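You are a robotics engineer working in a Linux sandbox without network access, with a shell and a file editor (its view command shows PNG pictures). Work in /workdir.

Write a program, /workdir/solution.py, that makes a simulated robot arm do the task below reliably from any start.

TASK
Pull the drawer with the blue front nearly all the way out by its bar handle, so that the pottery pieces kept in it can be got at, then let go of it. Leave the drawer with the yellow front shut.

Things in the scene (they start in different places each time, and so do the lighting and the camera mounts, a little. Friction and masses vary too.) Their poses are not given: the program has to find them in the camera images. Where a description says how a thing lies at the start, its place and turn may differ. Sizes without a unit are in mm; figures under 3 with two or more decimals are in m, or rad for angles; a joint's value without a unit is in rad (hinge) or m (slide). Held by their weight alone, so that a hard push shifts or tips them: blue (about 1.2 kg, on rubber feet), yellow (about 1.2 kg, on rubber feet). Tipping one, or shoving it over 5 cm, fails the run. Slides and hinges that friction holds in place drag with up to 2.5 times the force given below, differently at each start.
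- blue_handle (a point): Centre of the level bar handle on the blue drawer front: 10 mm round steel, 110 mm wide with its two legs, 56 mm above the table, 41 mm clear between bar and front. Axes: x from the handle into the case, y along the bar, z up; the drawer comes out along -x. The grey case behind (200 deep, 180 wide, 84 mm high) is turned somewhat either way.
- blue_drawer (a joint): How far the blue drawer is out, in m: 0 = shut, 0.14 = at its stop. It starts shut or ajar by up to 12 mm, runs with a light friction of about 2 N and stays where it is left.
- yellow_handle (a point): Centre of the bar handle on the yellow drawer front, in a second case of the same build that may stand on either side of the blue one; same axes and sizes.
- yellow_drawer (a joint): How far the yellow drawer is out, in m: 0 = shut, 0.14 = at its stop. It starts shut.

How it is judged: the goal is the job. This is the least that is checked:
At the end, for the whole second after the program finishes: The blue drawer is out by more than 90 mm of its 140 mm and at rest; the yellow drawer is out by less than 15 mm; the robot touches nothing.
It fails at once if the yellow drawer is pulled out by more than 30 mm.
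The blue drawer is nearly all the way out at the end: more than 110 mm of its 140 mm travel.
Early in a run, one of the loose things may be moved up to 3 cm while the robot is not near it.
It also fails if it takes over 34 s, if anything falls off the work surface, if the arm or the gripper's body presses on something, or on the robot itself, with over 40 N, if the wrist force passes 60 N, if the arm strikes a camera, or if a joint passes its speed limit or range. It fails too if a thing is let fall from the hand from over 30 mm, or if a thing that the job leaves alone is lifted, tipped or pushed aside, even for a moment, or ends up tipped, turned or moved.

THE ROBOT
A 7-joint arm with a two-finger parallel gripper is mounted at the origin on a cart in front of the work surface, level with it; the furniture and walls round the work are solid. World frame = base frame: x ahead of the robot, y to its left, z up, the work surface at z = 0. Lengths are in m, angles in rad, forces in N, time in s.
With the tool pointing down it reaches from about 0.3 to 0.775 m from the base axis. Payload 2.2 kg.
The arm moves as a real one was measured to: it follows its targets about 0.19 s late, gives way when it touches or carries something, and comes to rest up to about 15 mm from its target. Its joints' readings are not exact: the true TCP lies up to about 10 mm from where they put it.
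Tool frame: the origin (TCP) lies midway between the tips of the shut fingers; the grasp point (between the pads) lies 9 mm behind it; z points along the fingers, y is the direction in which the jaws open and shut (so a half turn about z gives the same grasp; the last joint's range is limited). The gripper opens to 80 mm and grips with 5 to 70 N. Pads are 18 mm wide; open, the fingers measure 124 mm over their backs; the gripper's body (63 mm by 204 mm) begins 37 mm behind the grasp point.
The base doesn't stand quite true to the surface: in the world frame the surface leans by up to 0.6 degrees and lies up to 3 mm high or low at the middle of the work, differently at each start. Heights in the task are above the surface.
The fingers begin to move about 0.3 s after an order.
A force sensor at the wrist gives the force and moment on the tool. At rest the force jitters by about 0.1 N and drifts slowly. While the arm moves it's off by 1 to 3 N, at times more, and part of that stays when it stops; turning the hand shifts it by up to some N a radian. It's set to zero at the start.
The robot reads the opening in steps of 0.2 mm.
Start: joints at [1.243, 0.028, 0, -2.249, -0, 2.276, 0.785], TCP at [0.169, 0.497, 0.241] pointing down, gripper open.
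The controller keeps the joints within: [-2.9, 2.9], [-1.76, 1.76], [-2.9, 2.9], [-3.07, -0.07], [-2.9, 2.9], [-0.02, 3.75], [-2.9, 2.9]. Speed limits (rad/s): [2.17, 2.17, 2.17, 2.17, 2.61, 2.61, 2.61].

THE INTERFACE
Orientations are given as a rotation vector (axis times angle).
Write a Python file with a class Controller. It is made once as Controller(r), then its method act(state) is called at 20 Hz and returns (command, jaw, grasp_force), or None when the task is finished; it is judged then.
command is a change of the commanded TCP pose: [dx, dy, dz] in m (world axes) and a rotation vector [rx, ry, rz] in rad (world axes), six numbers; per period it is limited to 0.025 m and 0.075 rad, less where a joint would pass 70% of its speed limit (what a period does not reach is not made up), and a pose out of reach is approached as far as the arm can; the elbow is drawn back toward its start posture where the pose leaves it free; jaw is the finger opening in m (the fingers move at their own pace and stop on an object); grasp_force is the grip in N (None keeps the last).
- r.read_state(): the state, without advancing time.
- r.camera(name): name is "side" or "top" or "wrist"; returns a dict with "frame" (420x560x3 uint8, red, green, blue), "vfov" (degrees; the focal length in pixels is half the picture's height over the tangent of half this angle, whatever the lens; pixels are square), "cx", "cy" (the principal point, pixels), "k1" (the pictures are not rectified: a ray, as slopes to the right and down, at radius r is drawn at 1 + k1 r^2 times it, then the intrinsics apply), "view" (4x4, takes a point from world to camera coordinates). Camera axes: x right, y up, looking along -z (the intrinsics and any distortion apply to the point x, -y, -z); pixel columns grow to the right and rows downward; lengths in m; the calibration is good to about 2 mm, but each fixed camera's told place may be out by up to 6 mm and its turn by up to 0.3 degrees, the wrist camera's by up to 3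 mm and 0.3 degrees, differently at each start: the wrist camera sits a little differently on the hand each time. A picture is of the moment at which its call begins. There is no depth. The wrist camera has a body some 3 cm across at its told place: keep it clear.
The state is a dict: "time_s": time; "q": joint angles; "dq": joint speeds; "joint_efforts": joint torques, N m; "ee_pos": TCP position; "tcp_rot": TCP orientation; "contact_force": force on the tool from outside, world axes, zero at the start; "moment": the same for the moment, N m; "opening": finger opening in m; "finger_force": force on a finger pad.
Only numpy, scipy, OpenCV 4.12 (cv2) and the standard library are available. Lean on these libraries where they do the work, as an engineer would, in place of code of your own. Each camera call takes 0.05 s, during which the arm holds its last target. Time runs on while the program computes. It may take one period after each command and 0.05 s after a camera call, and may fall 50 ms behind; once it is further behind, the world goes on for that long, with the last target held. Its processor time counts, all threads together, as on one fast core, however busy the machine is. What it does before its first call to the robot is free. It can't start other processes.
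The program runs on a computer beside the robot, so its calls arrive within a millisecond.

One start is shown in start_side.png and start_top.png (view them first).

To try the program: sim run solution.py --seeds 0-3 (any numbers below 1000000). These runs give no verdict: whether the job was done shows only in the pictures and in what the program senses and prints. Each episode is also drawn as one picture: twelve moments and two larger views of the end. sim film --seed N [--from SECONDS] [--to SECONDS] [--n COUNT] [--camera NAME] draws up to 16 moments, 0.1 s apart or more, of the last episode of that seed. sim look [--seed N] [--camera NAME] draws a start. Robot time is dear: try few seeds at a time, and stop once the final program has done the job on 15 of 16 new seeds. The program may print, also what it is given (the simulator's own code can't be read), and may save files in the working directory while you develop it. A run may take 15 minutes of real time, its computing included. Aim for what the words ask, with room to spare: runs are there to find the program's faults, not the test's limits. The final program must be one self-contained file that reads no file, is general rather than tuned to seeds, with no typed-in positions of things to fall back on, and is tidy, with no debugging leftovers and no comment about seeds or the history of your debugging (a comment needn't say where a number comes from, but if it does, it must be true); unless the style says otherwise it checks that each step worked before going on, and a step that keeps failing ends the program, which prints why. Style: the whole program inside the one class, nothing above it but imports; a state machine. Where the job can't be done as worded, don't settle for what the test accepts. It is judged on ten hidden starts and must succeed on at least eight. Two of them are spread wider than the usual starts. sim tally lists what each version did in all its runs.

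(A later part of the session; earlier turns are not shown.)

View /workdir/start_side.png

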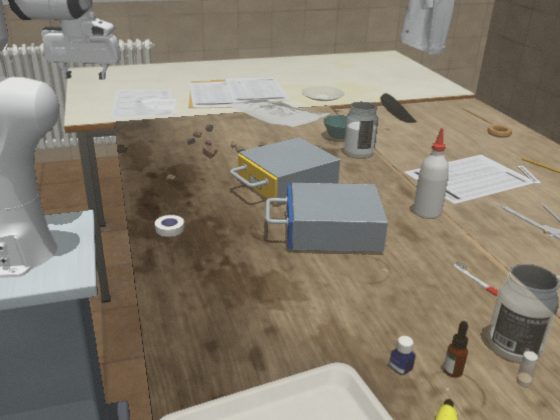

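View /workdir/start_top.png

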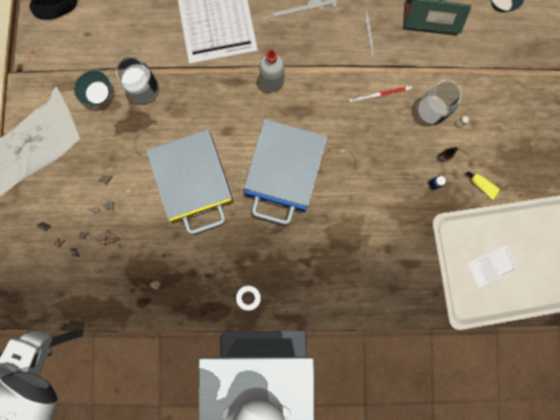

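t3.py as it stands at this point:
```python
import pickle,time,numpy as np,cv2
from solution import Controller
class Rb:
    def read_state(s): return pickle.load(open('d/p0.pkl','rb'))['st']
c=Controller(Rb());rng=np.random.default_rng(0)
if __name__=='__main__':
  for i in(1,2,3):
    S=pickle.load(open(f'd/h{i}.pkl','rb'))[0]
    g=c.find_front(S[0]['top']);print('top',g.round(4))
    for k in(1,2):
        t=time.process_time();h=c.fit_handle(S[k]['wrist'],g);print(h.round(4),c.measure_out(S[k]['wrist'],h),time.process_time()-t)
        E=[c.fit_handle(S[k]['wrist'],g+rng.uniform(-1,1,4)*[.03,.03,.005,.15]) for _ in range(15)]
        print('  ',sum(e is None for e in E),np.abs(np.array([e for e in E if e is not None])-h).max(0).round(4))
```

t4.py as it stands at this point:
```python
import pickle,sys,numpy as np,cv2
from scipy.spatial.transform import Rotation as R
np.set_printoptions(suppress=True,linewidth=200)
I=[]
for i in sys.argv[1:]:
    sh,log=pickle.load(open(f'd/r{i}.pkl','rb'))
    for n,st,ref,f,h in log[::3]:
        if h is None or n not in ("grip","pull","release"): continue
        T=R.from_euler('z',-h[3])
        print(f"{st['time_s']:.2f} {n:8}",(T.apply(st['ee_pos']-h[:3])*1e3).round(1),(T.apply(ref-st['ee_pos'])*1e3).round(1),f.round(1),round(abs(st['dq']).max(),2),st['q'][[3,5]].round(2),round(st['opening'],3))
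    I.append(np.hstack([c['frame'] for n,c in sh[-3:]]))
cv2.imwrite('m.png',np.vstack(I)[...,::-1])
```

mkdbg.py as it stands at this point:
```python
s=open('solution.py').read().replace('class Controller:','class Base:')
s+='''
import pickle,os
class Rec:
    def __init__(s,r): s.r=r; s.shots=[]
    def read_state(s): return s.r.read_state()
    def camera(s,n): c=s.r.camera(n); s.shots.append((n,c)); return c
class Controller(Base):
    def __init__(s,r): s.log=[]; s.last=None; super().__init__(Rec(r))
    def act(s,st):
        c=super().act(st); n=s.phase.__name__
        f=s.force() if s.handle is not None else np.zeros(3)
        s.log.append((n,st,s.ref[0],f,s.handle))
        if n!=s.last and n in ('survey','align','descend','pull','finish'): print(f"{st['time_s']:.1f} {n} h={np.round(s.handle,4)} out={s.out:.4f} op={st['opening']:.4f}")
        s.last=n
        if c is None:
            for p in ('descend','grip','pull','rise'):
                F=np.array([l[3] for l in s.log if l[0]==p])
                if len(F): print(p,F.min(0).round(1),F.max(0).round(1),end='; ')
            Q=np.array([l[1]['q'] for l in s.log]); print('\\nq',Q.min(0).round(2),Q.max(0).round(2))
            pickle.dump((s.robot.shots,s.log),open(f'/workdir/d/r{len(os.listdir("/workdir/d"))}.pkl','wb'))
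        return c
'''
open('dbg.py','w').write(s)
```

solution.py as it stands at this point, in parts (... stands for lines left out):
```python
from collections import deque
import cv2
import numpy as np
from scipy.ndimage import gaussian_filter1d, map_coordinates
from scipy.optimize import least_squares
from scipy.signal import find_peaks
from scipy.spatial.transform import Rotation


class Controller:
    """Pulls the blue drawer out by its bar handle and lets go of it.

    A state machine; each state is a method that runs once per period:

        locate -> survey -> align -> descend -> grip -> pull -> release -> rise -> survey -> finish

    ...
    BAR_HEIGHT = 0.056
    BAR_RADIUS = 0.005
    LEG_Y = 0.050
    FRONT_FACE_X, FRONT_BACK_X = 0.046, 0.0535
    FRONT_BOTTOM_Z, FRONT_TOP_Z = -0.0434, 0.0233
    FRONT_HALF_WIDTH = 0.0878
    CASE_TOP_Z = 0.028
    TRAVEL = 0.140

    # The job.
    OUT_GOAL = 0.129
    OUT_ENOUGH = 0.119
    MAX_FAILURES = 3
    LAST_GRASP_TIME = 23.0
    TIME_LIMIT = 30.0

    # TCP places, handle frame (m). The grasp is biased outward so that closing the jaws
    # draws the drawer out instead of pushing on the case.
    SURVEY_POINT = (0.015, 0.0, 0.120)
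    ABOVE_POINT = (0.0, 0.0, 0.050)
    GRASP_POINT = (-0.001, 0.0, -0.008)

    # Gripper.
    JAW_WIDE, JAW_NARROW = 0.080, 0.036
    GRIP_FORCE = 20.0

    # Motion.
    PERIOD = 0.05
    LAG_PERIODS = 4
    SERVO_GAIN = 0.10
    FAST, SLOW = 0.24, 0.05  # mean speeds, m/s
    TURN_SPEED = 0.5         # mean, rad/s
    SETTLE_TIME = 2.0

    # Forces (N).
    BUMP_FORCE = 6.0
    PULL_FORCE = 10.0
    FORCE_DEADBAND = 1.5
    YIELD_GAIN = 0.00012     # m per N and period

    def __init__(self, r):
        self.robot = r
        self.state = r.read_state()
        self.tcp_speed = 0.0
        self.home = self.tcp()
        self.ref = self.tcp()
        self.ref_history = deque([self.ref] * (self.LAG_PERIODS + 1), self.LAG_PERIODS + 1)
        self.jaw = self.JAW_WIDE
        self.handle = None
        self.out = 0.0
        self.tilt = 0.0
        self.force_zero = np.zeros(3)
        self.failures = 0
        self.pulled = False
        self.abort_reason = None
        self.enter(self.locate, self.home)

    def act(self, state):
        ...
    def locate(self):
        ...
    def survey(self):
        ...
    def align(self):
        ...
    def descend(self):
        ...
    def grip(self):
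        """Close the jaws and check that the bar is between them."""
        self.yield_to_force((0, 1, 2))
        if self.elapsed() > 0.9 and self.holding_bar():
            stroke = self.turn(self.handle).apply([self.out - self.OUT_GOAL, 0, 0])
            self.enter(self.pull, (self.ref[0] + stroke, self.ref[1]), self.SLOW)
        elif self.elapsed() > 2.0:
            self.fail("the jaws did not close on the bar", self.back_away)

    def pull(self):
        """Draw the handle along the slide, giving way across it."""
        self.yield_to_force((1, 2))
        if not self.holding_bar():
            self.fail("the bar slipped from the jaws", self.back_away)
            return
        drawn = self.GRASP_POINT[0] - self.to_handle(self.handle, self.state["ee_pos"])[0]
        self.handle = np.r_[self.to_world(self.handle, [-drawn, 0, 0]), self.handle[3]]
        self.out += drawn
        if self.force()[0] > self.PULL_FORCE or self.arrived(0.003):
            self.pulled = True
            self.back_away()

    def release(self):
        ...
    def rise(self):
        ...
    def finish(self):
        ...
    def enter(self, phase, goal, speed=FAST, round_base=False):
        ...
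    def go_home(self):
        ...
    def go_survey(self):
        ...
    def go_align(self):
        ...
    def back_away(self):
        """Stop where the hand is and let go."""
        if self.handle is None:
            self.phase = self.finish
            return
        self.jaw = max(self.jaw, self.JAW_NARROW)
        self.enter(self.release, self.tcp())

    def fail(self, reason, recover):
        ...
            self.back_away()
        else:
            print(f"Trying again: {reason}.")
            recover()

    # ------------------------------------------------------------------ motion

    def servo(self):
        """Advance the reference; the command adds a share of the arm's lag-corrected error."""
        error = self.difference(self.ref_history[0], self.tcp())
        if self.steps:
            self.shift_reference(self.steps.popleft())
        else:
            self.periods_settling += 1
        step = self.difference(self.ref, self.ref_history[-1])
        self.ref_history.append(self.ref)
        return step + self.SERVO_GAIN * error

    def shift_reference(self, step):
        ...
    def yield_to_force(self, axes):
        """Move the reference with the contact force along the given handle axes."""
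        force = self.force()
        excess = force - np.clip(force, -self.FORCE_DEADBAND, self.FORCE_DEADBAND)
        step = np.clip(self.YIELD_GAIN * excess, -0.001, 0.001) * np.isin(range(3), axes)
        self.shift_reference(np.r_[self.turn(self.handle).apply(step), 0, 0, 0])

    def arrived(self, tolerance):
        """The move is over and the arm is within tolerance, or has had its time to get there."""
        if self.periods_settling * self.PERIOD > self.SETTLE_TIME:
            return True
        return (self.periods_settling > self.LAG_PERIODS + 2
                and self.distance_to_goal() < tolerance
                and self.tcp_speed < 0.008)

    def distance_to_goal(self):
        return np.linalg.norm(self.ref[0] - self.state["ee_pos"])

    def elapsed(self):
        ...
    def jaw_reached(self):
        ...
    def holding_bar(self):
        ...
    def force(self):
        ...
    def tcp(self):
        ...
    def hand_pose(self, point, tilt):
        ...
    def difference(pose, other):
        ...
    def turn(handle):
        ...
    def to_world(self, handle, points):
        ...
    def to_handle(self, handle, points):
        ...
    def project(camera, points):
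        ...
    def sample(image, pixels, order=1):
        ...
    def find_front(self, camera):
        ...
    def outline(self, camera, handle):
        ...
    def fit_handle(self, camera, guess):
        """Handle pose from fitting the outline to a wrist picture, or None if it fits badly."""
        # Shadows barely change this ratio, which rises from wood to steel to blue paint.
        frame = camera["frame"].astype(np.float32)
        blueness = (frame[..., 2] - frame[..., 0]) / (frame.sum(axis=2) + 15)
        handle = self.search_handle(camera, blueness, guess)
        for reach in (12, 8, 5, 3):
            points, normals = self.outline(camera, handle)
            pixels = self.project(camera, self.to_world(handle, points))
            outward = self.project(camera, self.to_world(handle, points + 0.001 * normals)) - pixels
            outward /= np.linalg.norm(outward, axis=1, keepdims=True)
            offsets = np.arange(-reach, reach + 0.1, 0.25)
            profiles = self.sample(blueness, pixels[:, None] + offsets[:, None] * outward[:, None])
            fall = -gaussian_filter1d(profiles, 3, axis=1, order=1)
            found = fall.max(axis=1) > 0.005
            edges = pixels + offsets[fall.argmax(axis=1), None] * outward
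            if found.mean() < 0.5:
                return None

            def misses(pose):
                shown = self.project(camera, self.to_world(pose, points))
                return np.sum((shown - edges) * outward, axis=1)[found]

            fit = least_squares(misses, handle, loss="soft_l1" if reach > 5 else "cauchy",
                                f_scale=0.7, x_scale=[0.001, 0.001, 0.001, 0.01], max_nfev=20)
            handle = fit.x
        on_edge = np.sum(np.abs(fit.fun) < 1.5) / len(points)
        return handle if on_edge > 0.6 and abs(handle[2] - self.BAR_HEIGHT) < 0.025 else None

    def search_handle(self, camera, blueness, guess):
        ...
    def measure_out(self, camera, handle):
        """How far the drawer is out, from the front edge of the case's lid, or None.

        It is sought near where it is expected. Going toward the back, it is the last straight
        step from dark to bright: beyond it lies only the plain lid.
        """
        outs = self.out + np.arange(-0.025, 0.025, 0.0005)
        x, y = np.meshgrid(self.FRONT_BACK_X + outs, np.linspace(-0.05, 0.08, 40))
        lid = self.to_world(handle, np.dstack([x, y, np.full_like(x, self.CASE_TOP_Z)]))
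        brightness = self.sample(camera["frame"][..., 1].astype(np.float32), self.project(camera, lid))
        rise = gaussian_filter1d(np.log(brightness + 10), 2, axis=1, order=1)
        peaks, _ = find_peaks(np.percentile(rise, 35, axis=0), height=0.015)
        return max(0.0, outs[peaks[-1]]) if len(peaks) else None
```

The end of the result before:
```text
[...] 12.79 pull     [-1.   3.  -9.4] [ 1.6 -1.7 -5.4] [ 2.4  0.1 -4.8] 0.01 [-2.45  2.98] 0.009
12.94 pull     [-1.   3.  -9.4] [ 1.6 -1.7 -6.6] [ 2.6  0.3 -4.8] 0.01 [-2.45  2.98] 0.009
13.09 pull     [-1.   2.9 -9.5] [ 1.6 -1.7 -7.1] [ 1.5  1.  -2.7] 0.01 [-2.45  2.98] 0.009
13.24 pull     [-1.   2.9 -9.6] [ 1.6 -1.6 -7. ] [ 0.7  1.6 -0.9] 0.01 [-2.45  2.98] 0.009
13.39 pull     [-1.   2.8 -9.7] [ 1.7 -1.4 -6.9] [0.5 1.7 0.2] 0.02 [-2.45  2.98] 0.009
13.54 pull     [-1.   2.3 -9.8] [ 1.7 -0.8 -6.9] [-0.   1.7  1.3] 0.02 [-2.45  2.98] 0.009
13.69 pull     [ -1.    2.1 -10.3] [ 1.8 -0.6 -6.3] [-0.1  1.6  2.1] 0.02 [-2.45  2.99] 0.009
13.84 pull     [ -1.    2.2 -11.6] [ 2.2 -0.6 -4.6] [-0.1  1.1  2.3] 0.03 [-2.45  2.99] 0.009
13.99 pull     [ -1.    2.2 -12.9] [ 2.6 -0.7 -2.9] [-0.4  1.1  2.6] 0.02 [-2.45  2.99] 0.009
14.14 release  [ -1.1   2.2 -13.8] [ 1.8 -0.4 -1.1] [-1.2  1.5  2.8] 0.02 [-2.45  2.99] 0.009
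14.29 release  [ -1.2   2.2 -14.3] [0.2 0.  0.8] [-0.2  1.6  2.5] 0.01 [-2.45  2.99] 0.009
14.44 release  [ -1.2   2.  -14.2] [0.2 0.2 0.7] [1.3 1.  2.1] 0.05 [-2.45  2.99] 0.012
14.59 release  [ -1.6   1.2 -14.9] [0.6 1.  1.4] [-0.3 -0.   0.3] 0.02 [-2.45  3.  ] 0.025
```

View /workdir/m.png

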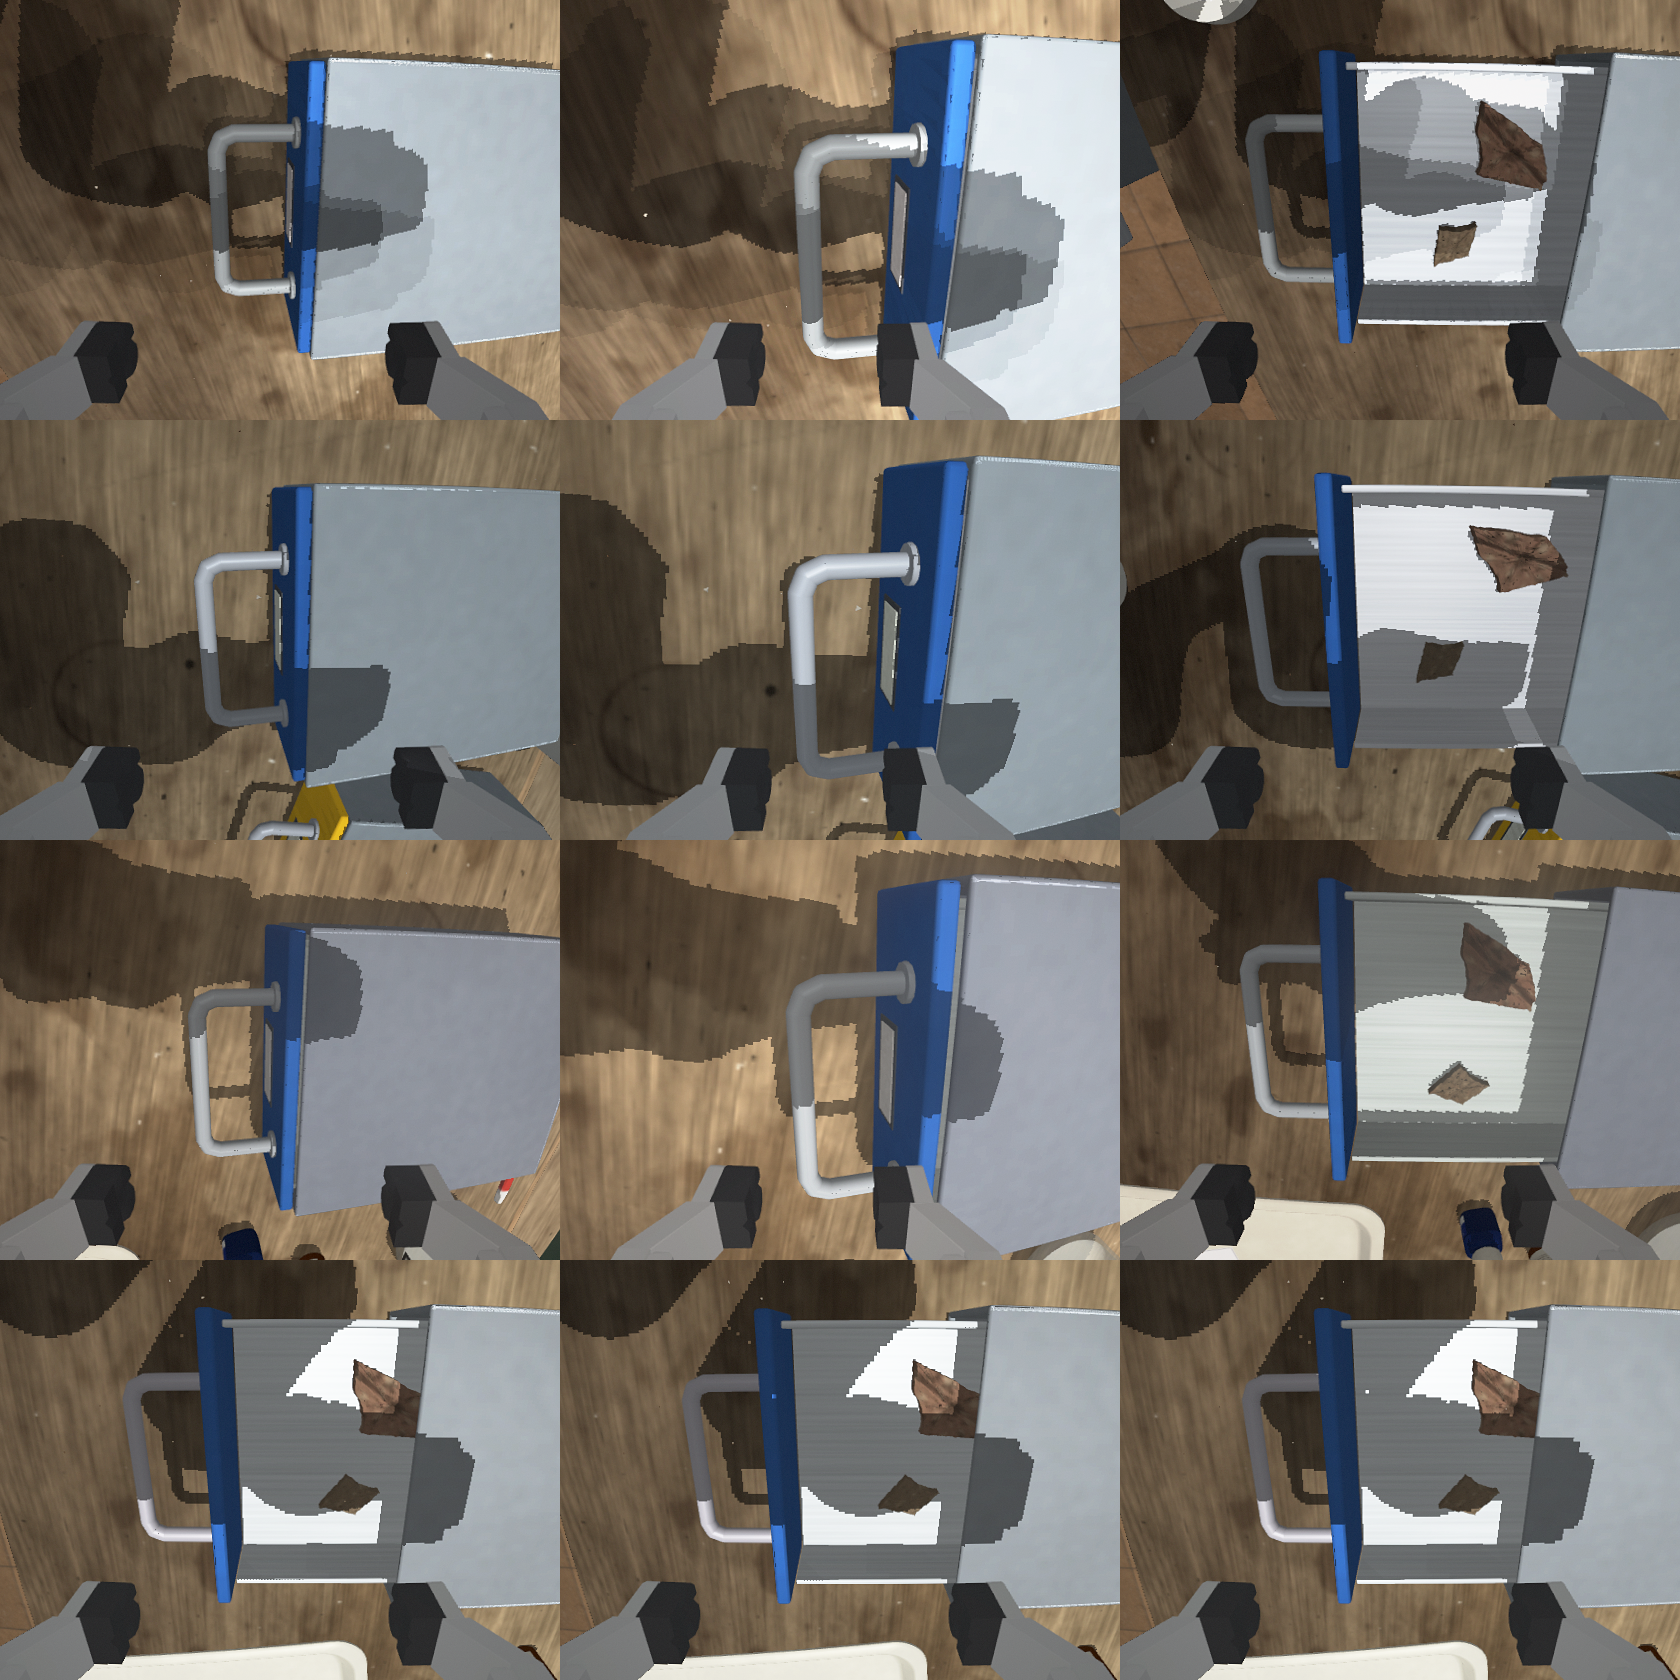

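```bash
cd /workdir; cat > ed.py <<'E'
s=open('solution.py').read()
def rep(a,b):
    global s
    assert s.count(a)==1,a
    s=s.replace(a,b)
rep("OUT_GOAL = 0.129","OUT_GOAL = 0.128")
rep("GRASP_POINT = (-0.001,","GRASP_POINT = (0.0,")
rep("FAST, SLOW = 0.24, 0.05  # mean speeds, m/s\n    TURN_SPEED = 0.5         # mean, rad/s","FAST, SLOW, PULL_SPEED = 0.24, 0.05, 0.035  # mean, m/s\n    TURN_SPEED = 0.5                            # mean, rad/s")
rep("""    FORCE_DEADBAND = 1.5
    YIELD_GAIN = 0.00012     # m per N and period""","""    LIFT_FORCE = 1.0      # with its drawer out, the case tips forward under a light press
    YIELD_GAIN = 0.00015  # m per N and period""")
rep("        self.yield_to_force((0, 1, 2))\n","")
rep("        self.yield_to_force((1, 2))\n","")
rep("self.ref[1]), self.SLOW)","self.ref[1]), self.PULL_SPEED)")
rep('"""Draw the handle along the slide, giving way across it."""','"""Draw the handle along the slide, keeping track of how far it has come."""')
rep("error = self.difference(self.ref_history[0], self.tcp())","error = self.error_from(self.ref_history[0])")
a=s.index("        if self.steps:");b=s.index("    def arrived(")
s=s[:a]+'''        step = np.zeros(6)
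        if self.steps:
            step = self.steps.popleft()
        else:
            self.periods_settling += 1
        self.ref = (self.ref[0] + step[:3], Rotation.from_rotvec(step[3:]) * self.ref[1])
        self.ref_history.append(self.ref)
        command = step + self.SERVO_GAIN * error
        if self.phase == self.pull:
            across = (self.force() + [0, 0, self.LIFT_FORCE]) * [0, 1, 1]
            command[:3] += self.turn(self.handle).apply(np.clip(self.YIELD_GAIN * across, -1e-3, 1e-3))
        return command

    def error_from(self, pose):
        """The pose error to be corrected: with the bar in hand, only that along the slide."""
        error = self.difference(pose, self.tcp())
        if self.phase in (self.grip, self.pull):
            slide = np.r_[self.turn(self.handle).apply([1, 0, 0]), 0, 0, 0]
            return slide * (slide @ error)
        return error

'''+s[b:]
rep('''error."""
        error = self.error_from''','''error.

        During the pull the slide guides the hand, which gives way to any force across it.
        """
        error = self.error_from''')
rep('np.linalg.norm(self.ref[0] - self.state["ee_pos"])','np.linalg.norm(self.error_from(self.ref)[:3])')
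rep("""        self.enter(self.release, self.tcp())""","""        self.enter(self.release, self.tcp())""")
rep("""        self.jaw = max(self.jaw, self.JAW_NARROW)
        self.enter(self.release, self.tcp())""","""        self.jaw = max(self.jaw, self.JAW_NARROW)
        self.hold_here()
        self.enter(self.release, self.ref)""")
rep("""        self.ref = self.tcp()
        self.ref_history = deque([self.ref] * (self.LAG_PERIODS + 1), self.LAG_PERIODS + 1)
""","""        self.hold_here()
""")
rep("""    def servo(self):""","""    def hold_here(self):
        self.ref = self.tcp()
        self.ref_history = deque([self.ref] * (self.LAG_PERIODS + 1), self.LAG_PERIODS + 1)

    def servo(self):""")
rep("step from dark to bright: beyond it lies only the plain lid.","step in colour: beyond it lies only the plain lid.")
a=s.index("        brightness = self.sample");b=s.index("        return max(0.0, outs")
s=s[:a]+'''        pixels = self.project(camera, lid).astype(np.float32)
        strip = cv2.remap(camera["frame"], pixels, None, cv2.INTER_LINEAR)
        change = np.linalg.norm(gaussian_filter1d(np.log(strip + 10.0), 2, axis=1, order=1), axis=2)
        peaks, _ = find_peaks(np.percentile(change, 30, axis=0), height=0.015, prominence=0.01)
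'''+s[b:]
open('solution.py','w').write(s)
E
python3 ed.py; cat > t5.py <<'E'
import pickle,sys,numpy as np,solution
from t3 import c
from scipy.signal import find_peaks
def fp(x,**k):
    p,_=find_peaks(x,**k);print('   peaks',p,x[p].round(3),'tail',x[p[-1]+8:].max().round(4) if len(p) and p[-1]<90 else None);return p,_
solution.find_peaks=fp
for i in sys.argv[1:]:
    sh,log=pickle.load(open(f'd/r{i}.pkl','rb'))
    W=[x for n,x in sh if n=='wrist']
    for cam,h,o in((W[0],[l[4] for l in log if l[0]=='align'][0],0),(W[-1],log[-1][4],.13)):
        c.out=o;print(i,c.measure_out(cam,h))
E
python3 t5.py 4 5 6 7 8 9
cat > mkdbg.py <<'E'
s=open('solution.py').read().replace('class Controller:','class Base:')
s+='''
import pickle,os
class Rec:
    def __init__(s,r): s.r=r; s.shots=[]
    def read_state(s): return s.r.read_state()
    def camera(s,n): c=s.r.camera(n); s.shots.append((n,c)); return c
class Controller(Base):
    def __init__(s,r): s.log=[]; s.last=None; s.h0=None; s.tops=[]; super().__init__(Rec(r))
    def act(s,st):
        c=super().act(st); n=s.phase.__name__
        f=s.force() if s.handle is not None else np.zeros(3)
        s.log.append((n,st,s.ref[0],f,s.handle))
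        if n!=s.last and n in ('survey','descend','finish'): print(f"{st['time_s']:.1f} {n} h={np.round(s.handle,4)} out={s.out:.4f}")
        if n=='align' and s.h0 is None: s.h0=s.handle; s.o0=s.out; s.tops.append(s.robot.r.camera('top'))
        s.last=n
        if c is None:
            s.tops.append(s.robot.r.camera('top'))
            for p in ('descend','grip','pull','rise'):
                F=np.array([l[3] for l in s.log if l[0]==p])
                if len(F): print(p,F.min(0).round(1),F.max(0).round(1),end='; ')
            Q=np.array([l[1]['q'] for l in s.log]); print('q3',Q[:,2].min().round(2),Q[:,2].max().round(2),'q4',Q[:,3].min().round(2))
            pickle.dump((s.robot.shots,s.log),open(f'/workdir/d/r{len(os.listdir("/workdir/d"))}.pkl','wb'))
            x,y=np.meshgrid(np.arange(.17,.28,.001)+s.o0,np.arange(-.11,.11,.001)); I=[]
            for t in s.tops:
                a=cv2.remap(t['frame'],s.project(t,s.to_world(s.h0,np.dstack([x,y,x*0+.028]))).astype('f4'),None,1).astype('f4'); I.append((a[...,2]-a[...,0])/(a.sum(2)+15))
            try:
                cc,M=cv2.findTransformECC(I[0],I[1],np.eye(2,3,dtype='f4'),cv2.MOTION_EUCLIDEAN); print('case moved mm',(M@[0,110,1]-[0,110]).round(1),'deg',np.degrees(M[1,0]).round(2),'cc',round(cc,3))
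            except Exception as e: print('ecc failed')
        return c
'''
open('dbg.py','w').write(s)
E
python3 mkdbg.py
```

```bash
cd /workdir; sim run dbg.py --seeds 1; sim run dbg.py --seeds 3; python3 t4.py 10 11
```

```text
   peaks [15 20 33 49] [0.109 0.06  0.144 0.226] tail 0.0018
4 0.0
   peaks [36 41] [0.242 0.225] tail 0.0026
4 0.12550000000000003
   peaks [16 32 49] [0.098 0.153 0.198] tail 0.0017
5 0.0
   peaks [47 52] [0.092 0.233] tail 0.0027
5 0.13100000000000003
   peaks [13 19 32 49] [0.122 0.035 0.147 0.199] tail 0.0018
6 0.0
   peaks [10 13 53 59] [0.053 0.039 0.05  0.192] tail 0.0016
6 0.13450000000000004
   peaks [10 30 48] [0.152 0.031 0.178] tail 0.0023
7 0.0
   peaks [ 2  4 51 56] [0.056 0.08  0.058 0.139] tail 0.0015
7 0.13300000000000003
   peaks [10 16 32 48 52] [0.1   0.025 0.056 0.133 0.056] tail 0.0017
8 0.0010000000000000217
   peaks [53] [0.092] tail 0.0016
8 0.13150000000000003
   peaks [10 16 31 47 68] [0.145 0.041 0.026 0.147 0.09 ] tail 0.0016
9 0.009000000000000029
   peaks [2] [0.016] tail 0.002
9 0.10600000000000001
```

```text
seed 1: ran (18.51 s, 0.16 s of it while the program computed)
  peaks (forces smoothed over 0.04 s; joint_speed as a share of its limit): {'wrist_N': 5.09, 'joint_speed': 0.37}
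  printed:
    0.3 survey h=[ 0.5705 -0.3217  0.056   0.2151] out=0.0000
    6.8 descend h=[ 0.5708 -0.3397  0.0621  0.1951] out=0.0010
    15.8 survey h=[ 0.4461 -0.3644  0.0621  0.1951] out=0.1281
    Done: the blue drawer is out 131 mm and let go.
    17.1 finish h=[ 0.4429 -0.3661  0.0651  0.1832] out=0.1306
    descend [-1.  -1.9 -0.7] [0.9 1.4 2.2]; grip [-0.1 -0.9 -0.6] [4.  1.4 1.8]; pull [ 1.1 -1.2 -2. ] [5.2 2.  3.2]; rise [-0.4 -1.2 -1. ] [1.1 0.6 1. ]; q3 -0.32 0.19 q4 -2.29
    case moved mm [-0.1  0.1] deg 0.06 cc 1.0
seed 1 drawn, picture: /workdir/pics/film_11_1.png
1 run
seed 3: ran (18.13 s, 0.18 s of it while the program computed)
  peaks (forces smoothed over 0.04 s; joint_speed as a share of its limit): {'wrist_N': 5.03, 'joint_speed': 0.35}
  printed:
    0.3 survey h=[ 0.5189 -0.3315  0.056   0.0329] out=0.0000
    6.8 descend h=[ 0.5168 -0.3328  0.06    0.0108] out=0.0090
    15.4 survey h=[ 0.3976 -0.3341  0.06    0.0108] out=0.1282
    Done: the blue drawer is out 130 mm and let go.
    16.7 finish h=[ 0.3959 -0.3359  0.0586  0.0023] out=0.1302
    descend [-1.3 -1.4 -0.6] [1.3 0.4 0.8]; grip [-0.7 -0.4 -0.5] [3.4 1.  1.8]; pull [-0.7 -0.9 -2. ] [5.2 1.9 2.8]; rise [-1.2 -1.1 -1. ] [0.3 0.9 1.2]; q3 -0.35 0.27 q4 -2.42
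    case moved mm [0.1 0.1] deg -0.13 cc 0.999
seed 3 drawn, picture: /workdir/pics/film_12_3.png
1 run
8.76 grip     [ 0.3 -0.8 -6.9] [-0.3  0.8 -1.1] [ 0.4 -0.1  0.1] 0.02 [-1.87  2.69] 0.036
8.91 grip     [ 0.3 -0.7 -7.2] [-0.3  0.7 -0.8] [-0.1 -0.1 -0.1] 0.02 [-1.87  2.69] 0.036
9.06 grip     [ 0.2 -0.8 -7.4] [-0.2  0.8 -0.6] [ 0.3 -0.2 -0. ] 0.02 [-1.87  2.69] 0.03
9.21 grip     [ 1.1 -0.8 -6.9] [-1.1  0.8 -1.1] [ 3.4 -0.7  0.4] 0.05 [-1.87  2.69] 0.015
9.36 grip     [ 3.  -0.8 -6.3] [-3.   0.8 -1.7] [0.4 1.2 1.2] 0.01 [-1.87  2.69] 0.009
9.51 grip     [ 3.  -0.8 -6.3] [-3.   0.8 -1.7] [0.8 1.2 0.5] 0.02 [-1.87  2.69] 0.009
9.66 pull     [-0.  -0.8 -6.3] [-3.3  0.8 -1.7] [1.2 1.2 0.5] 0.02 [-1.87  2.69] 0.009
9.81 pull     [-0.  -0.8 -6.3] [-4.7  0.8 -1.7] [1.6 1.1 0.3] 0.02 [-1.87  2.69] 0.009
9.96 pull     [ 0.  -0.8 -6.3] [-7.2  0.8 -1.7] [ 2.5  1.  -0.6] 0.03 [-1.87  2.69] 0.009
10.11 pull     [-0.  -0.8 -6.4] [-10.5   0.8  -1.6] [3.5 1.1 0.5] 0.03 [-1.87  2.69] 0.009
10.26 pull     [ 0.  -0.9 -6.6] [-14.8   0.9  -1.4] [4.  2.  3.2] 0.05 [-1.87  2.69] 0.009
10.41 pull     [-0.  -0.9 -6.5] [-17.8   0.9  -1.5] [4.4 1.3 2.1] 0.09 [-1.88  2.7 ] 0.009
10.56 pull     [ 0.  -1.  -6.5] [-17.4   1.   -1.5] [4.  0.8 0.5] 0.15 [-1.9   2.71] 0.009
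10.71 pull     [ 0.  -1.1 -6.5] [-15.2   1.1  -1.5] [4.  0.8 1.8] 0.17 [-1.92  2.72] 0.009
10.86 pull     [ 0.  -1.2 -6.4] [-13.    1.2  -1.6] [3.8 1.8 0.8] 0.17 [-1.95  2.73] 0.009
11.01 pull     [ 0.  -1.2 -6.4] [-11.6   1.2  -1.6] [ 3.7  0.4 -0.3] 0.16 [-1.97  2.73] 0.009
11.16 pull     [ 0.  -1.3 -6.4] [-11.    1.3  -1.6] [ 4.1 -0.2 -1.1] 0.14 [-1.99  2.74] 0.009
11.31 pull     [ 0.  -1.4 -6.4] [-11.    1.4  -1.6] [ 4.   1.1 -0.4] 0.13 [-2.01  2.75] 0.009
11.46 pull     [ 0.  -1.5 -6.4] [-11.4   1.5  -1.6] [ 4.4 -0.5 -1.1] 0.13 [-2.03  2.76] 0.009
11.61 pull     [-0.  -1.6 -6.4] [-11.8   1.6  -1.6] [ 3.4  0.1 -1.1] 0.12 [-2.05  2.76] 0.009
11.76 pull     [-0.  -1.7 -6.4] [-12.    1.7  -1.6] [ 4.6 -0.3 -0.6] 0.12 [-2.07  2.77] 0.009
11.91 pull     [ 0.  -1.8 -6.4] [-11.9   1.8  -1.6] [3.8 0.6 0. ] 0.12 [-2.09  2.78] 0.009
12.06 pull     [-0.  -1.8 -6.4] [-11.4   1.8  -1.6] [ 4.5  0.  -1. ] 0.12 [-2.11  2.78] 0.009
12.21 pull     [-0.  -1.9 -6.4] [-10.6   1.9  -1.6] [ 4.3  0.4 -0.3] 0.11 [-2.12  2.79] 0.009
12.36 pull     [-0.  -2.  -6.4] [-9.7  2.  -1.6] [ 4.2 -0.3 -1.2] 0.1 [-2.14  2.79] 0.009
12.51 pull     [-0.  -2.  -6.4] [-8.6  2.  -1.6] [3.4 0.3 0.4] 0.09 [-2.15  2.8 ] 0.009
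12.66 pull     [ 0.  -2.1 -6.4] [-7.4  2.1 -1.6] [ 3.9 -0.4 -0.6] 0.08 [-2.16  2.8 ] 0.009
12.81 pull     [-0.  -2.2 -6.4] [-6.   2.2 -1.6] [ 3.8 -0.2 -1.7] 0.07 [-2.17  2.8 ] 0.009
12.96 pull     [-0.  -2.2 -6.4] [-4.4  2.2 -1.6] [ 4.3 -0.  -1. ] 0.05 [-2.18  2.81] 0.009
13.11 pull     [-0.  -2.2 -6.4] [-2.7  2.2 -1.6] [ 3.9  0.2 -1.2] 0.04 [-2.19  2.81] 0.009
13.26 pull     [-0.  -2.3 -6.4] [-0.9  2.3 -1.6] [ 4.1 -0.1 -1.6] 0.02 [-2.19  2.81] 0.009
13.41 pull     [ 0.  -2.3 -6.4] [ 0.   2.3 -1.6] [ 3.8 -0.6 -1.5] 0.01 [-2.2   2.81] 0.009
13.56 pull     [-0.  -2.3 -6.4] [ 0.1  2.3 -1.6] [ 3.9 -0.4 -1.2] 0.0 [-2.2   2.81] 0.009
13.71 release  [-0.  -2.3 -6.4] [ 0.  0. -0.] [ 3.9 -0.4 -1.4] 0.0 [-2.2   2.81] 0.009
13.86 release  [-0.  -2.3 -6.4] [ 0.  0. -0.] [ 4.  -0.4 -1.7] 0.0 [-2.2   2.81] 0.009
14.01 release  [-1.2 -2.3 -6.4] [1.2 0.1 0. ] [ 0.9 -0.6 -0. ] 0.04 [-2.2   2.81] 0.016
14.16 release  [-4.7 -3.2 -6. ] [ 4.7  0.9 -0.3] [0.6 0.1 0.7] 0.03 [-2.2   2.81] 0.03
8.63 grip     [ 0.5 -0.6 -7.2] [-0.5  0.6 -0.8] [-0.2  0.1 -0.2] 0.03 [-2.08  2.82] 0.036
8.78 grip     [ 0.5 -0.7 -7.1] [-0.5  0.7 -0.9] [-0.3  0.2 -0.1] 0.03 [-2.08  2.82] 0.036
8.93 grip     [ 0.4 -0.8 -7.2] [-0.4  0.8 -0.8] [-0.2  0.1 -0. ] 0.03 [-2.08  2.82] 0.034
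9.08 grip     [ 0.3 -0.9 -7.3] [-0.3  0.9 -0.7] [-0.1  0.4 -0.1] 0.03 [-2.08  2.82] 0.02
9.23 grip     [ 1.5 -0.9 -6.9] [-1.5  0.9 -1.1] [-0.   1.   1.8] 0.01 [-2.08  2.82] 0.009
9.38 grip     [ 1.5 -0.9 -6.8] [-1.5  0.9 -1.2] [-0.7  0.7  0.5] 0.02 [-2.08  2.82] 0.009
9.53 pull     [ 0.  -0.9 -6.8] [-1.8  0.9 -1.2] [-0.7  1.   1. ] 0.02 [-2.08  2.82] 0.009
9.68 pull     [ 0.  -0.9 -6.8] [-3.4  0.9 -1.2] [-0.6  1.1  0.5] 0.02 [-2.08  2.82] 0.009
9.83 pull     [ 0.  -0.9 -6.8] [-6.1  0.9 -1.2] [ 0.2  0.9 -0.2] 0.03 [-2.08  2.82] 0.009
9.98 pull     [ 0.  -0.9 -6.8] [-9.8  0.9 -1.2] [ 2.4  0.3 -1.4] 0.04 [-2.08  2.82] 0.009
10.13 pull     [ 0.  -0.9 -7. ] [-14.4   0.9  -1. ] [3.3 1.  0.5] 0.06 [-2.09  2.83] 0.009
10.28 pull     [-0.  -0.9 -7.1] [-19.4   0.9  -0.9] [4.  0.7 2.7] 0.07 [-2.09  2.84] 0.009
10.43 pull     [ 0.  -1.  -7.1] [-21.4   1.   -0.9] [3.  0.9 1.2] 0.14 [-2.11  2.85] 0.009
10.58 pull     [ 0.  -1.1 -7.3] [-19.8   1.1  -0.7] [4.4 1.3 0.5] 0.19 [-2.13  2.86] 0.009
10.73 pull     [ 0.  -1.3 -7.4] [-16.7   1.3  -0.6] [ 5.   1.1 -0.5] 0.2 [-2.16  2.87] 0.009
10.88 pull     [ 0.  -1.4 -7.6] [-13.9   1.4  -0.4] [ 3.9  0.9 -0.7] 0.18 [-2.19  2.88] 0.009
11.03 pull     [ 0.  -1.5 -7.8] [-12.3   1.5  -0.2] [ 3.6  0.  -0.5] 0.16 [-2.21  2.89] 0.009
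11.18 pull     [-0.  -1.6 -7.9] [-11.5   1.6  -0.1] [ 4.4  1.  -1.1] 0.15 [-2.24  2.9 ] 0.009
11.33 pull     [ 0.  -1.7 -8.1] [-11.5   1.7   0.1] [ 3.5 -0.1 -0.9] 0.14 [-2.26  2.91] 0.009
11.48 pull     [-0.  -1.8 -8.2] [-11.6   1.8   0.2] [ 3.   0.  -1.8] 0.13 [-2.28  2.92] 0.009
11.63 pull     [ 0.  -1.9 -8.4] [-11.5   1.9   0.4] [ 4.  -0.8 -1. ] 0.13 [-2.3   2.92] 0.009
11.78 pull     [ 0.  -2.  -8.5] [-11.1   2.    0.5] [ 3.2 -0.5 -1.7] 0.13 [-2.32  2.93] 0.009
11.93 pull     [-0.  -2.1 -8.7] [-10.5   2.1   0.7] [ 5.1  0.2 -1.1] 0.13 [-2.33  2.94] 0.009
12.08 pull     [-0.  -2.2 -8.8] [-9.6  2.2  0.8] [ 3.7 -0.5 -1.3] 0.12 [-2.35  2.94] 0.009
12.23 pull     [ 0.  -2.3 -8.9] [-8.5  2.3  0.9] [ 3.6 -0.9 -0.9] 0.11 [-2.37  2.95] 0.009
12.38 pull     [ 0.  -2.4 -9. ] [-7.1  2.4  1. ] [ 3.6  0.  -1.4] 0.1 [-2.38  2.95] 0.009
12.53 pull     [ 0.  -2.4 -9.1] [-5.5  2.4  1.1] [ 3.7 -0.8 -1.2] 0.08 [-2.39  2.96] 0.009
12.68 pull     [ 0.  -2.5 -9.2] [-3.6  2.5  1.2] [ 3.9 -0.1 -1.4] 0.07 [-2.4   2.96] 0.009
12.83 pull     [-0.  -2.5 -9.2] [-1.6  2.5  1.2] [ 3.3 -0.6 -1.4] 0.05 [-2.41  2.96] 0.009
12.98 pull     [-0.  -2.6 -9.3] [-0.2  2.6  1.3] [ 3.8 -0.3 -1.5] 0.02 [-2.41  2.96] 0.009
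13.13 pull     [ 0.  -2.6 -9.3] [0.2 2.6 1.3] [ 3.6 -0.5 -1.5] 0.01 [-2.41  2.97] 0.009
13.28 release  [-0.  -2.6 -9.2] [ 0.  0. -0.] [ 3.5 -0.7 -1.7] 0.0 [-2.41  2.97] 0.009
13.43 release  [-0.1 -2.6 -9.2] [ 0.1  0.  -0. ] [ 3.7 -0.5 -1.9] 0.01 [-2.41  2.97] 0.009
13.58 release  [-0.4 -2.5 -9.3] [ 0.4 -0.   0.1] [ 0.2 -0.2 -0.8] 0.03 [-2.41  2.97] 0.012
13.73 release  [ -4.5  -2.5 -10. ] [ 4.5 -0.   0.7] [-0.4 -0.6 -0.1] 0.04 [-2.42  2.97] 0.025
```

```bash
cd /workdir; python3 -c "
import cv2,numpy as np
I=[cv2.imread(f'pics/film_{k}_3.png')[675:] for k in (10,12)]
cv2.imwrite('m.png',np.vstack(I))"
```

View /workdir/m.png

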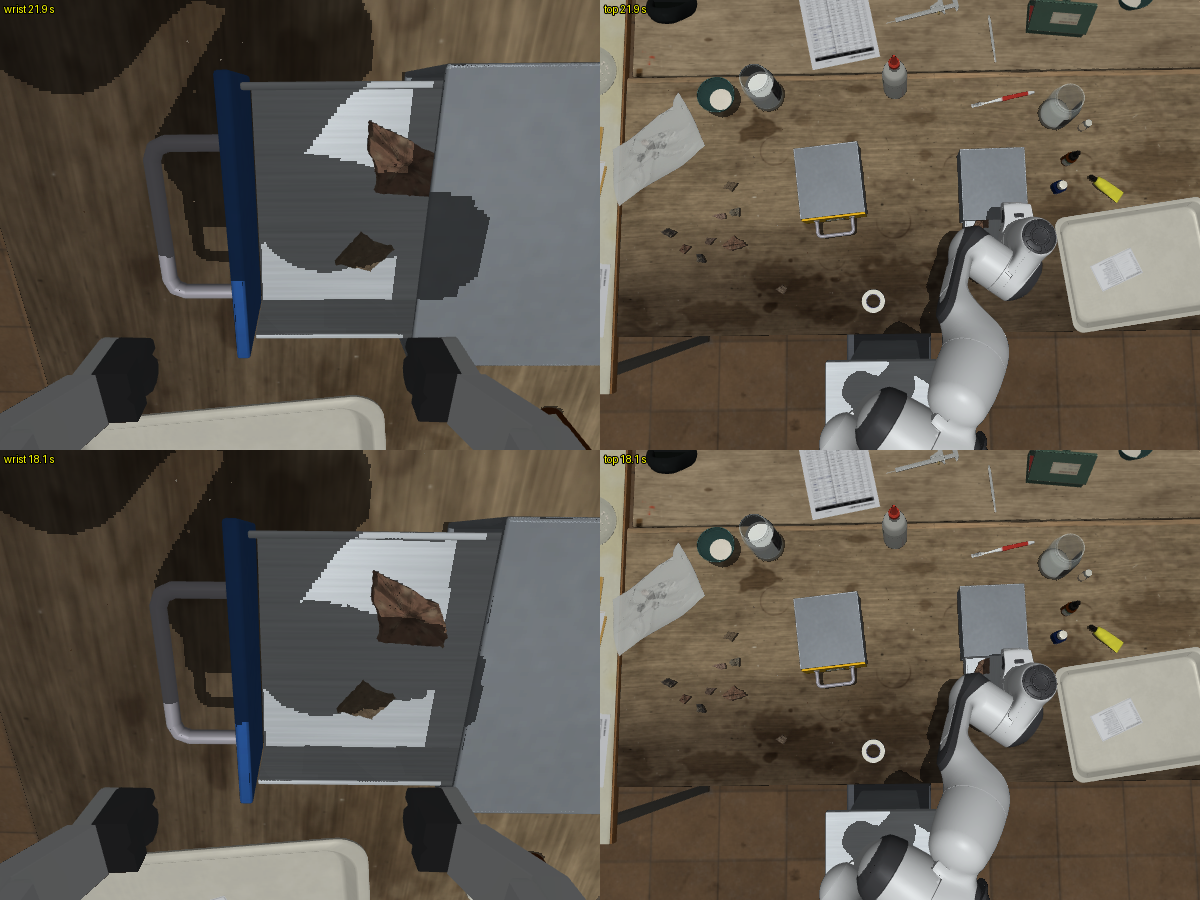

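```bash
cd /workdir; cat > ed.py <<'E'
s=open('solution.py').read()
def rep(a,b):
    global s
    assert s.count(a)==1,a
    s=s.replace(a,b)
rep("""    LIFT_FORCE = 1.0      # with its drawer out, the case tips forward under a light press
""","""    # Downward press on the bar with the drawer shut and fully out. Pressing keeps the case's feet
    # from sliding, but would rock the case once the drawer overhangs.
    PRESS_FORCE = (2.0, -0.5)
""")
rep("""            across = (self.force() + [0, 0, self.LIFT_FORCE]) * [0, 1, 1]
""","""            press = np.interp(self.out, [0, self.TRAVEL], self.PRESS_FORCE)
            across = (self.force() - [0, 0, press]) * [0, 1, 1]
""")
rep("np.arange(-0.025, 0.025, 0.0005)","np.arange(-0.050, 0.025, 0.0005)")
open('solution.py','w').write(s)
E
python3 ed.py; python3 mkdbg.py; sim run dbg.py --seeds 8-12 | grep -v drawn
```

```text
seed 8: ran (16.36 s, 0.06 s of it while the program computed)
  peaks (forces smoothed over 0.04 s; joint_speed as a share of its limit): {'wrist_N': 5.08, 'joint_speed': 0.36}
  printed:
    0.3 survey h=[0.5461 0.1948 0.056  0.1453] out=0.0000
    4.5 descend h=[0.549  0.197  0.0619 0.1363] out=0.0000
    13.4 survey h=[0.4216 0.1795 0.0619 0.1363] out=0.1286
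    Done: the blue drawer is out 132 mm and let go.
    15.0 finish h=[0.4213 0.1769 0.0603 0.1309] out=0.1321
    descend [-1.1 -0.8 -1.3] [0.5 1.1 0.5]; grip [-1.5 -0.8 -1.5] [2.9 0.  1.9]; pull [-1.6 -1.5 -0.8] [5.5 1.4 3.6]; rise [-0.7 -1.4 -1.3] [1.3 1.  0.7]; q3 -0.23 0.0 q4 -2.66
    case moved mm [ 0.1 -0.1] deg 0.09 cc 0.999
seed 9: ran (17.7 s, 0.15 s of it while the program computed)
  peaks (forces smoothed over 0.04 s; joint_speed as a share of its limit): {'wrist_N': 5.47, 'joint_speed': 0.4}
  printed:
    0.3 survey h=[ 0.529  -0.2092  0.056   0.1771] out=0.0000
    6.4 descend h=[ 0.5226 -0.2172  0.0623  0.1602] out=0.0080
    14.9 survey h=[ 0.4037 -0.2364  0.0623  0.1602] out=0.1284
    Done: the blue drawer is out 128 mm and let go.
    16.3 finish h=[ 0.4039 -0.2375  0.0631  0.1501] out=0.1279
    descend [-0.9 -1.  -0.6] [1.  0.6 1.2]; grip [-1.6  0.  -1.1] [4.5 2.  1.5]; pull [-1.3 -1.2 -0.7] [3.2 1.9 5.6]; rise [-0.8 -0.4 -0.6] [1.5 1.8 1.1]; q3 -0.34 0.39 q4 -2.58
    case moved mm [-0.1 -0.1] deg -0.0 cc 1.0
seed 10: ran (17.1 s, 0.1 s of it while the program computed)
  peaks (forces smoothed over 0.04 s; joint_speed as a share of its limit): {'wrist_N': 3.91, 'joint_speed': 0.28}
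  printed:
    0.3 survey h=[ 0.6225  0.0479  0.056  -0.0994] out=0.0000
    5.6 descend h=[ 0.6237  0.0407  0.062  -0.1038] out=0.0085
    14.2 survey h=[ 0.5038  0.0532  0.062  -0.1038] out=0.1290
    Done: the blue drawer is out 133 mm and let go.
    15.7 finish h=[ 0.5009  0.0512  0.0616 -0.109 ] out=0.1335
    descend [-0.7 -1.3 -1.4] [1.  0.3 0.7]; grip [-1.8 -0.1 -0.7] [3.  0.6 2.3]; pull [-1.9 -1.5 -0.5] [3.8 1.3 3.6]; rise [-1.2 -0.8 -0.9] [0.8 0.9 0.9]; q3 -0.26 0.0 q4 -2.5
    case moved mm [ 0. -0.] deg 0.03 cc 1.0
seed 11: ran (16.46 s, 0.11 s of it while the program computed)
  peaks (forces smoothed over 0.04 s; joint_speed as a share of its limit): {'wrist_N': 4.72, 'joint_speed': 0.35}
  printed:
    0.3 survey h=[0.5111 0.082  0.056  0.0821] out=0.0000
    4.8 descend h=[0.5235 0.0805 0.0576 0.0723] out=0.0010
    13.7 survey h=[0.3963 0.0713 0.0576 0.0723] out=0.1286
    Done: the blue drawer is out 132 mm and let go.
    15.1 finish h=[0.3965 0.0692 0.0542 0.0648] out=0.1316
    descend [-1.3 -1.7 -1.3] [0.7 0.7 1. ]; grip [-2.1 -0.1 -0.3] [0.2 0.4 1.9]; pull [-2.9 -1.2 -0.8] [4.5 1.2 3.4]; rise [-1.1 -1.1 -1.5] [0.6 0.8 1.1]; q3 -0.33 0.0 q4 -2.82
    case moved mm [-0.1 -0. ] deg -0.12 cc 1.0
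seed 12: ran (17.25 s, 0.1 s of it while the program computed)
  peaks (forces smoothed over 0.04 s; joint_speed as a share of its limit): {'wrist_N': 6.86, 'joint_speed': 0.39}
  printed:
    0.3 survey h=[ 0.4573 -0.1607  0.056   0.0551] out=0.0000
    5.9 descend h=[ 0.4571 -0.1687  0.0642  0.0422] out=0.0105
    14.5 survey h=[ 0.3391 -0.1737  0.0642  0.0422] out=0.1286
    Done: the blue drawer is out 129 mm and let go.
    15.8 finish h=[ 0.3388 -0.1756  0.0631  0.0307] out=0.1286
    descend [-1.3 -1.2 -1. ] [0.8 1.5 2.3]; grip [-1.7 -0.  -1.5] [2.6 1.4 0.8]; pull [-1.6 -1.9 -1.8] [4.7 1.4 4.7]; rise [-1.7 -0.9 -1.9] [0.8 1.  0.5]; q3 -0.53 0.55 q4 -2.85
    case moved mm [ 0.1 -0.1] deg -0.02 cc 0.999
5 run
```

```bash
cd /workdir; cat > t6.py <<'E'
import pickle,glob,subprocess,numpy as np,cv2,solution
from t3 import c
src=open('solution.py').read().replace("        return handle if on_edge","        print(round(on_edge,2),end=' ')\n        return handle if on_edge")
ns={};exec(src,ns);k=ns['Controller'](c.robot)
for i in range(10,17):
    sh,log=pickle.load(open(f'd/r{i}.pkl','rb'));W=[x for n,x in sh if n=='wrist'];h=[l[4] for l in log if l[0]=='align'][0]
    for w,g in zip(W,(h,h,log[-1][4])): k.fit_handle(w,g)
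    print()
cam=dict(pickle.load(open('d/p0.pkl','rb'))['top']);H=[]
for s in range(100,170):
    p=subprocess.run(f'sim look --seed {s} --camera top',shell=True,capture_output=True,text=True).stdout.split()[-1]
    cam['frame']=cv2.imread(p)[...,::-1].copy();h=c.find_front(cam)
    if h is None: print('none',s,p);continue
    H.append([s,*h,np.hypot(*h[:2]),np.hypot(*c.to_world(h,[-.13,0,0])[:2])])
H=np.array(H);np.set_printoptions(suppress=True,precision=3)
for j in (2,4,5,6): o=H[H[:,j].argsort()];print(j,o[[0,1,-1]])
E
python3 t6.py
cat dbg.py > dbg2.py; cat >> dbg2.py <<'E'
    def grip(s):
        s.OUT_GOAL = 0.128 if s.failures else 0.100
        super().grip()
E
sim run dbg2.py --seeds 12
```

```text
0.93 0.82 1.0 
0.98 0.87 1.0 
0.98 0.88 1.0 
0.98 0.88 1.0 
0.94 0.8 1.0 
0.98 0.88 1.0 
0.98 0.86 1.0 
2 [[151.      0.511  -0.329   0.056   0.129   0.608   0.515]
 [109.      0.536  -0.304   0.056  -0.205   0.616   0.494]
 [116.      0.588   0.254   0.056   0.517   0.641   0.512]]
4 [[100.      0.6     0.189   0.056  -0.565   0.629   0.554]
 [156.      0.464  -0.148   0.056  -0.564   0.487   0.363]
 [143.      0.5     0.137   0.056   0.531   0.519   0.395]]
5 [[156.      0.464  -0.148   0.056  -0.564   0.487   0.363]
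 [111.      0.49    0.023   0.056  -0.309   0.491   0.371]
 [155.      0.659   0.182   0.056  -0.047   0.684   0.562]]
6 [[156.      0.464  -0.148   0.056  -0.564   0.487   0.363]
 [107.      0.49    0.063   0.056   0.146   0.494   0.364]
 [150.      0.628   0.236   0.056  -0.282   0.671   0.572]]
seed 12: ran (26.68 s, 0.13 s of it while the program computed)
  peaks (forces smoothed over 0.04 s; joint_speed as a share of its limit): {'wrist_N': 6.65, 'joint_speed': 0.39}
  printed:
    0.3 survey h=[ 0.4573 -0.1607  0.056   0.0551] out=0.0000
    5.9 descend h=[ 0.4571 -0.1687  0.0643  0.042 ] out=0.0105
    13.7 survey h=[ 0.3669 -0.1725  0.0643  0.042 ] out=0.1008
    Trying again: the drawer came out only 102 mm.
    16.7 descend h=[ 0.3652 -0.1738  0.063   0.0425] out=0.1018
    23.9 survey h=[ 0.339  -0.1749  0.063   0.0425] out=0.1280
    Done: the blue drawer is out 130 mm and let go.
    25.3 finish h=[ 0.338  -0.1754  0.0632  0.031 ] out=0.1295
    descend [-1.9 -1.  -1.1] [1.1 1.3 1.6]; grip [-1.5 -1.3 -3.1] [3.4 2.  1.1]; pull [-1.5 -1.3 -5.2] [5.  1.4 4.8]; rise [-1.2 -1.2 -2. ] [1.3 1.9 1.3]; q3 -0.53 0.46 q4 -2.84
    case moved mm [ 0.1 -0.1] deg -0.07 cc 0.999
seed 12 drawn, picture: /workdir/pics/film_18_12.png
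1 run
```

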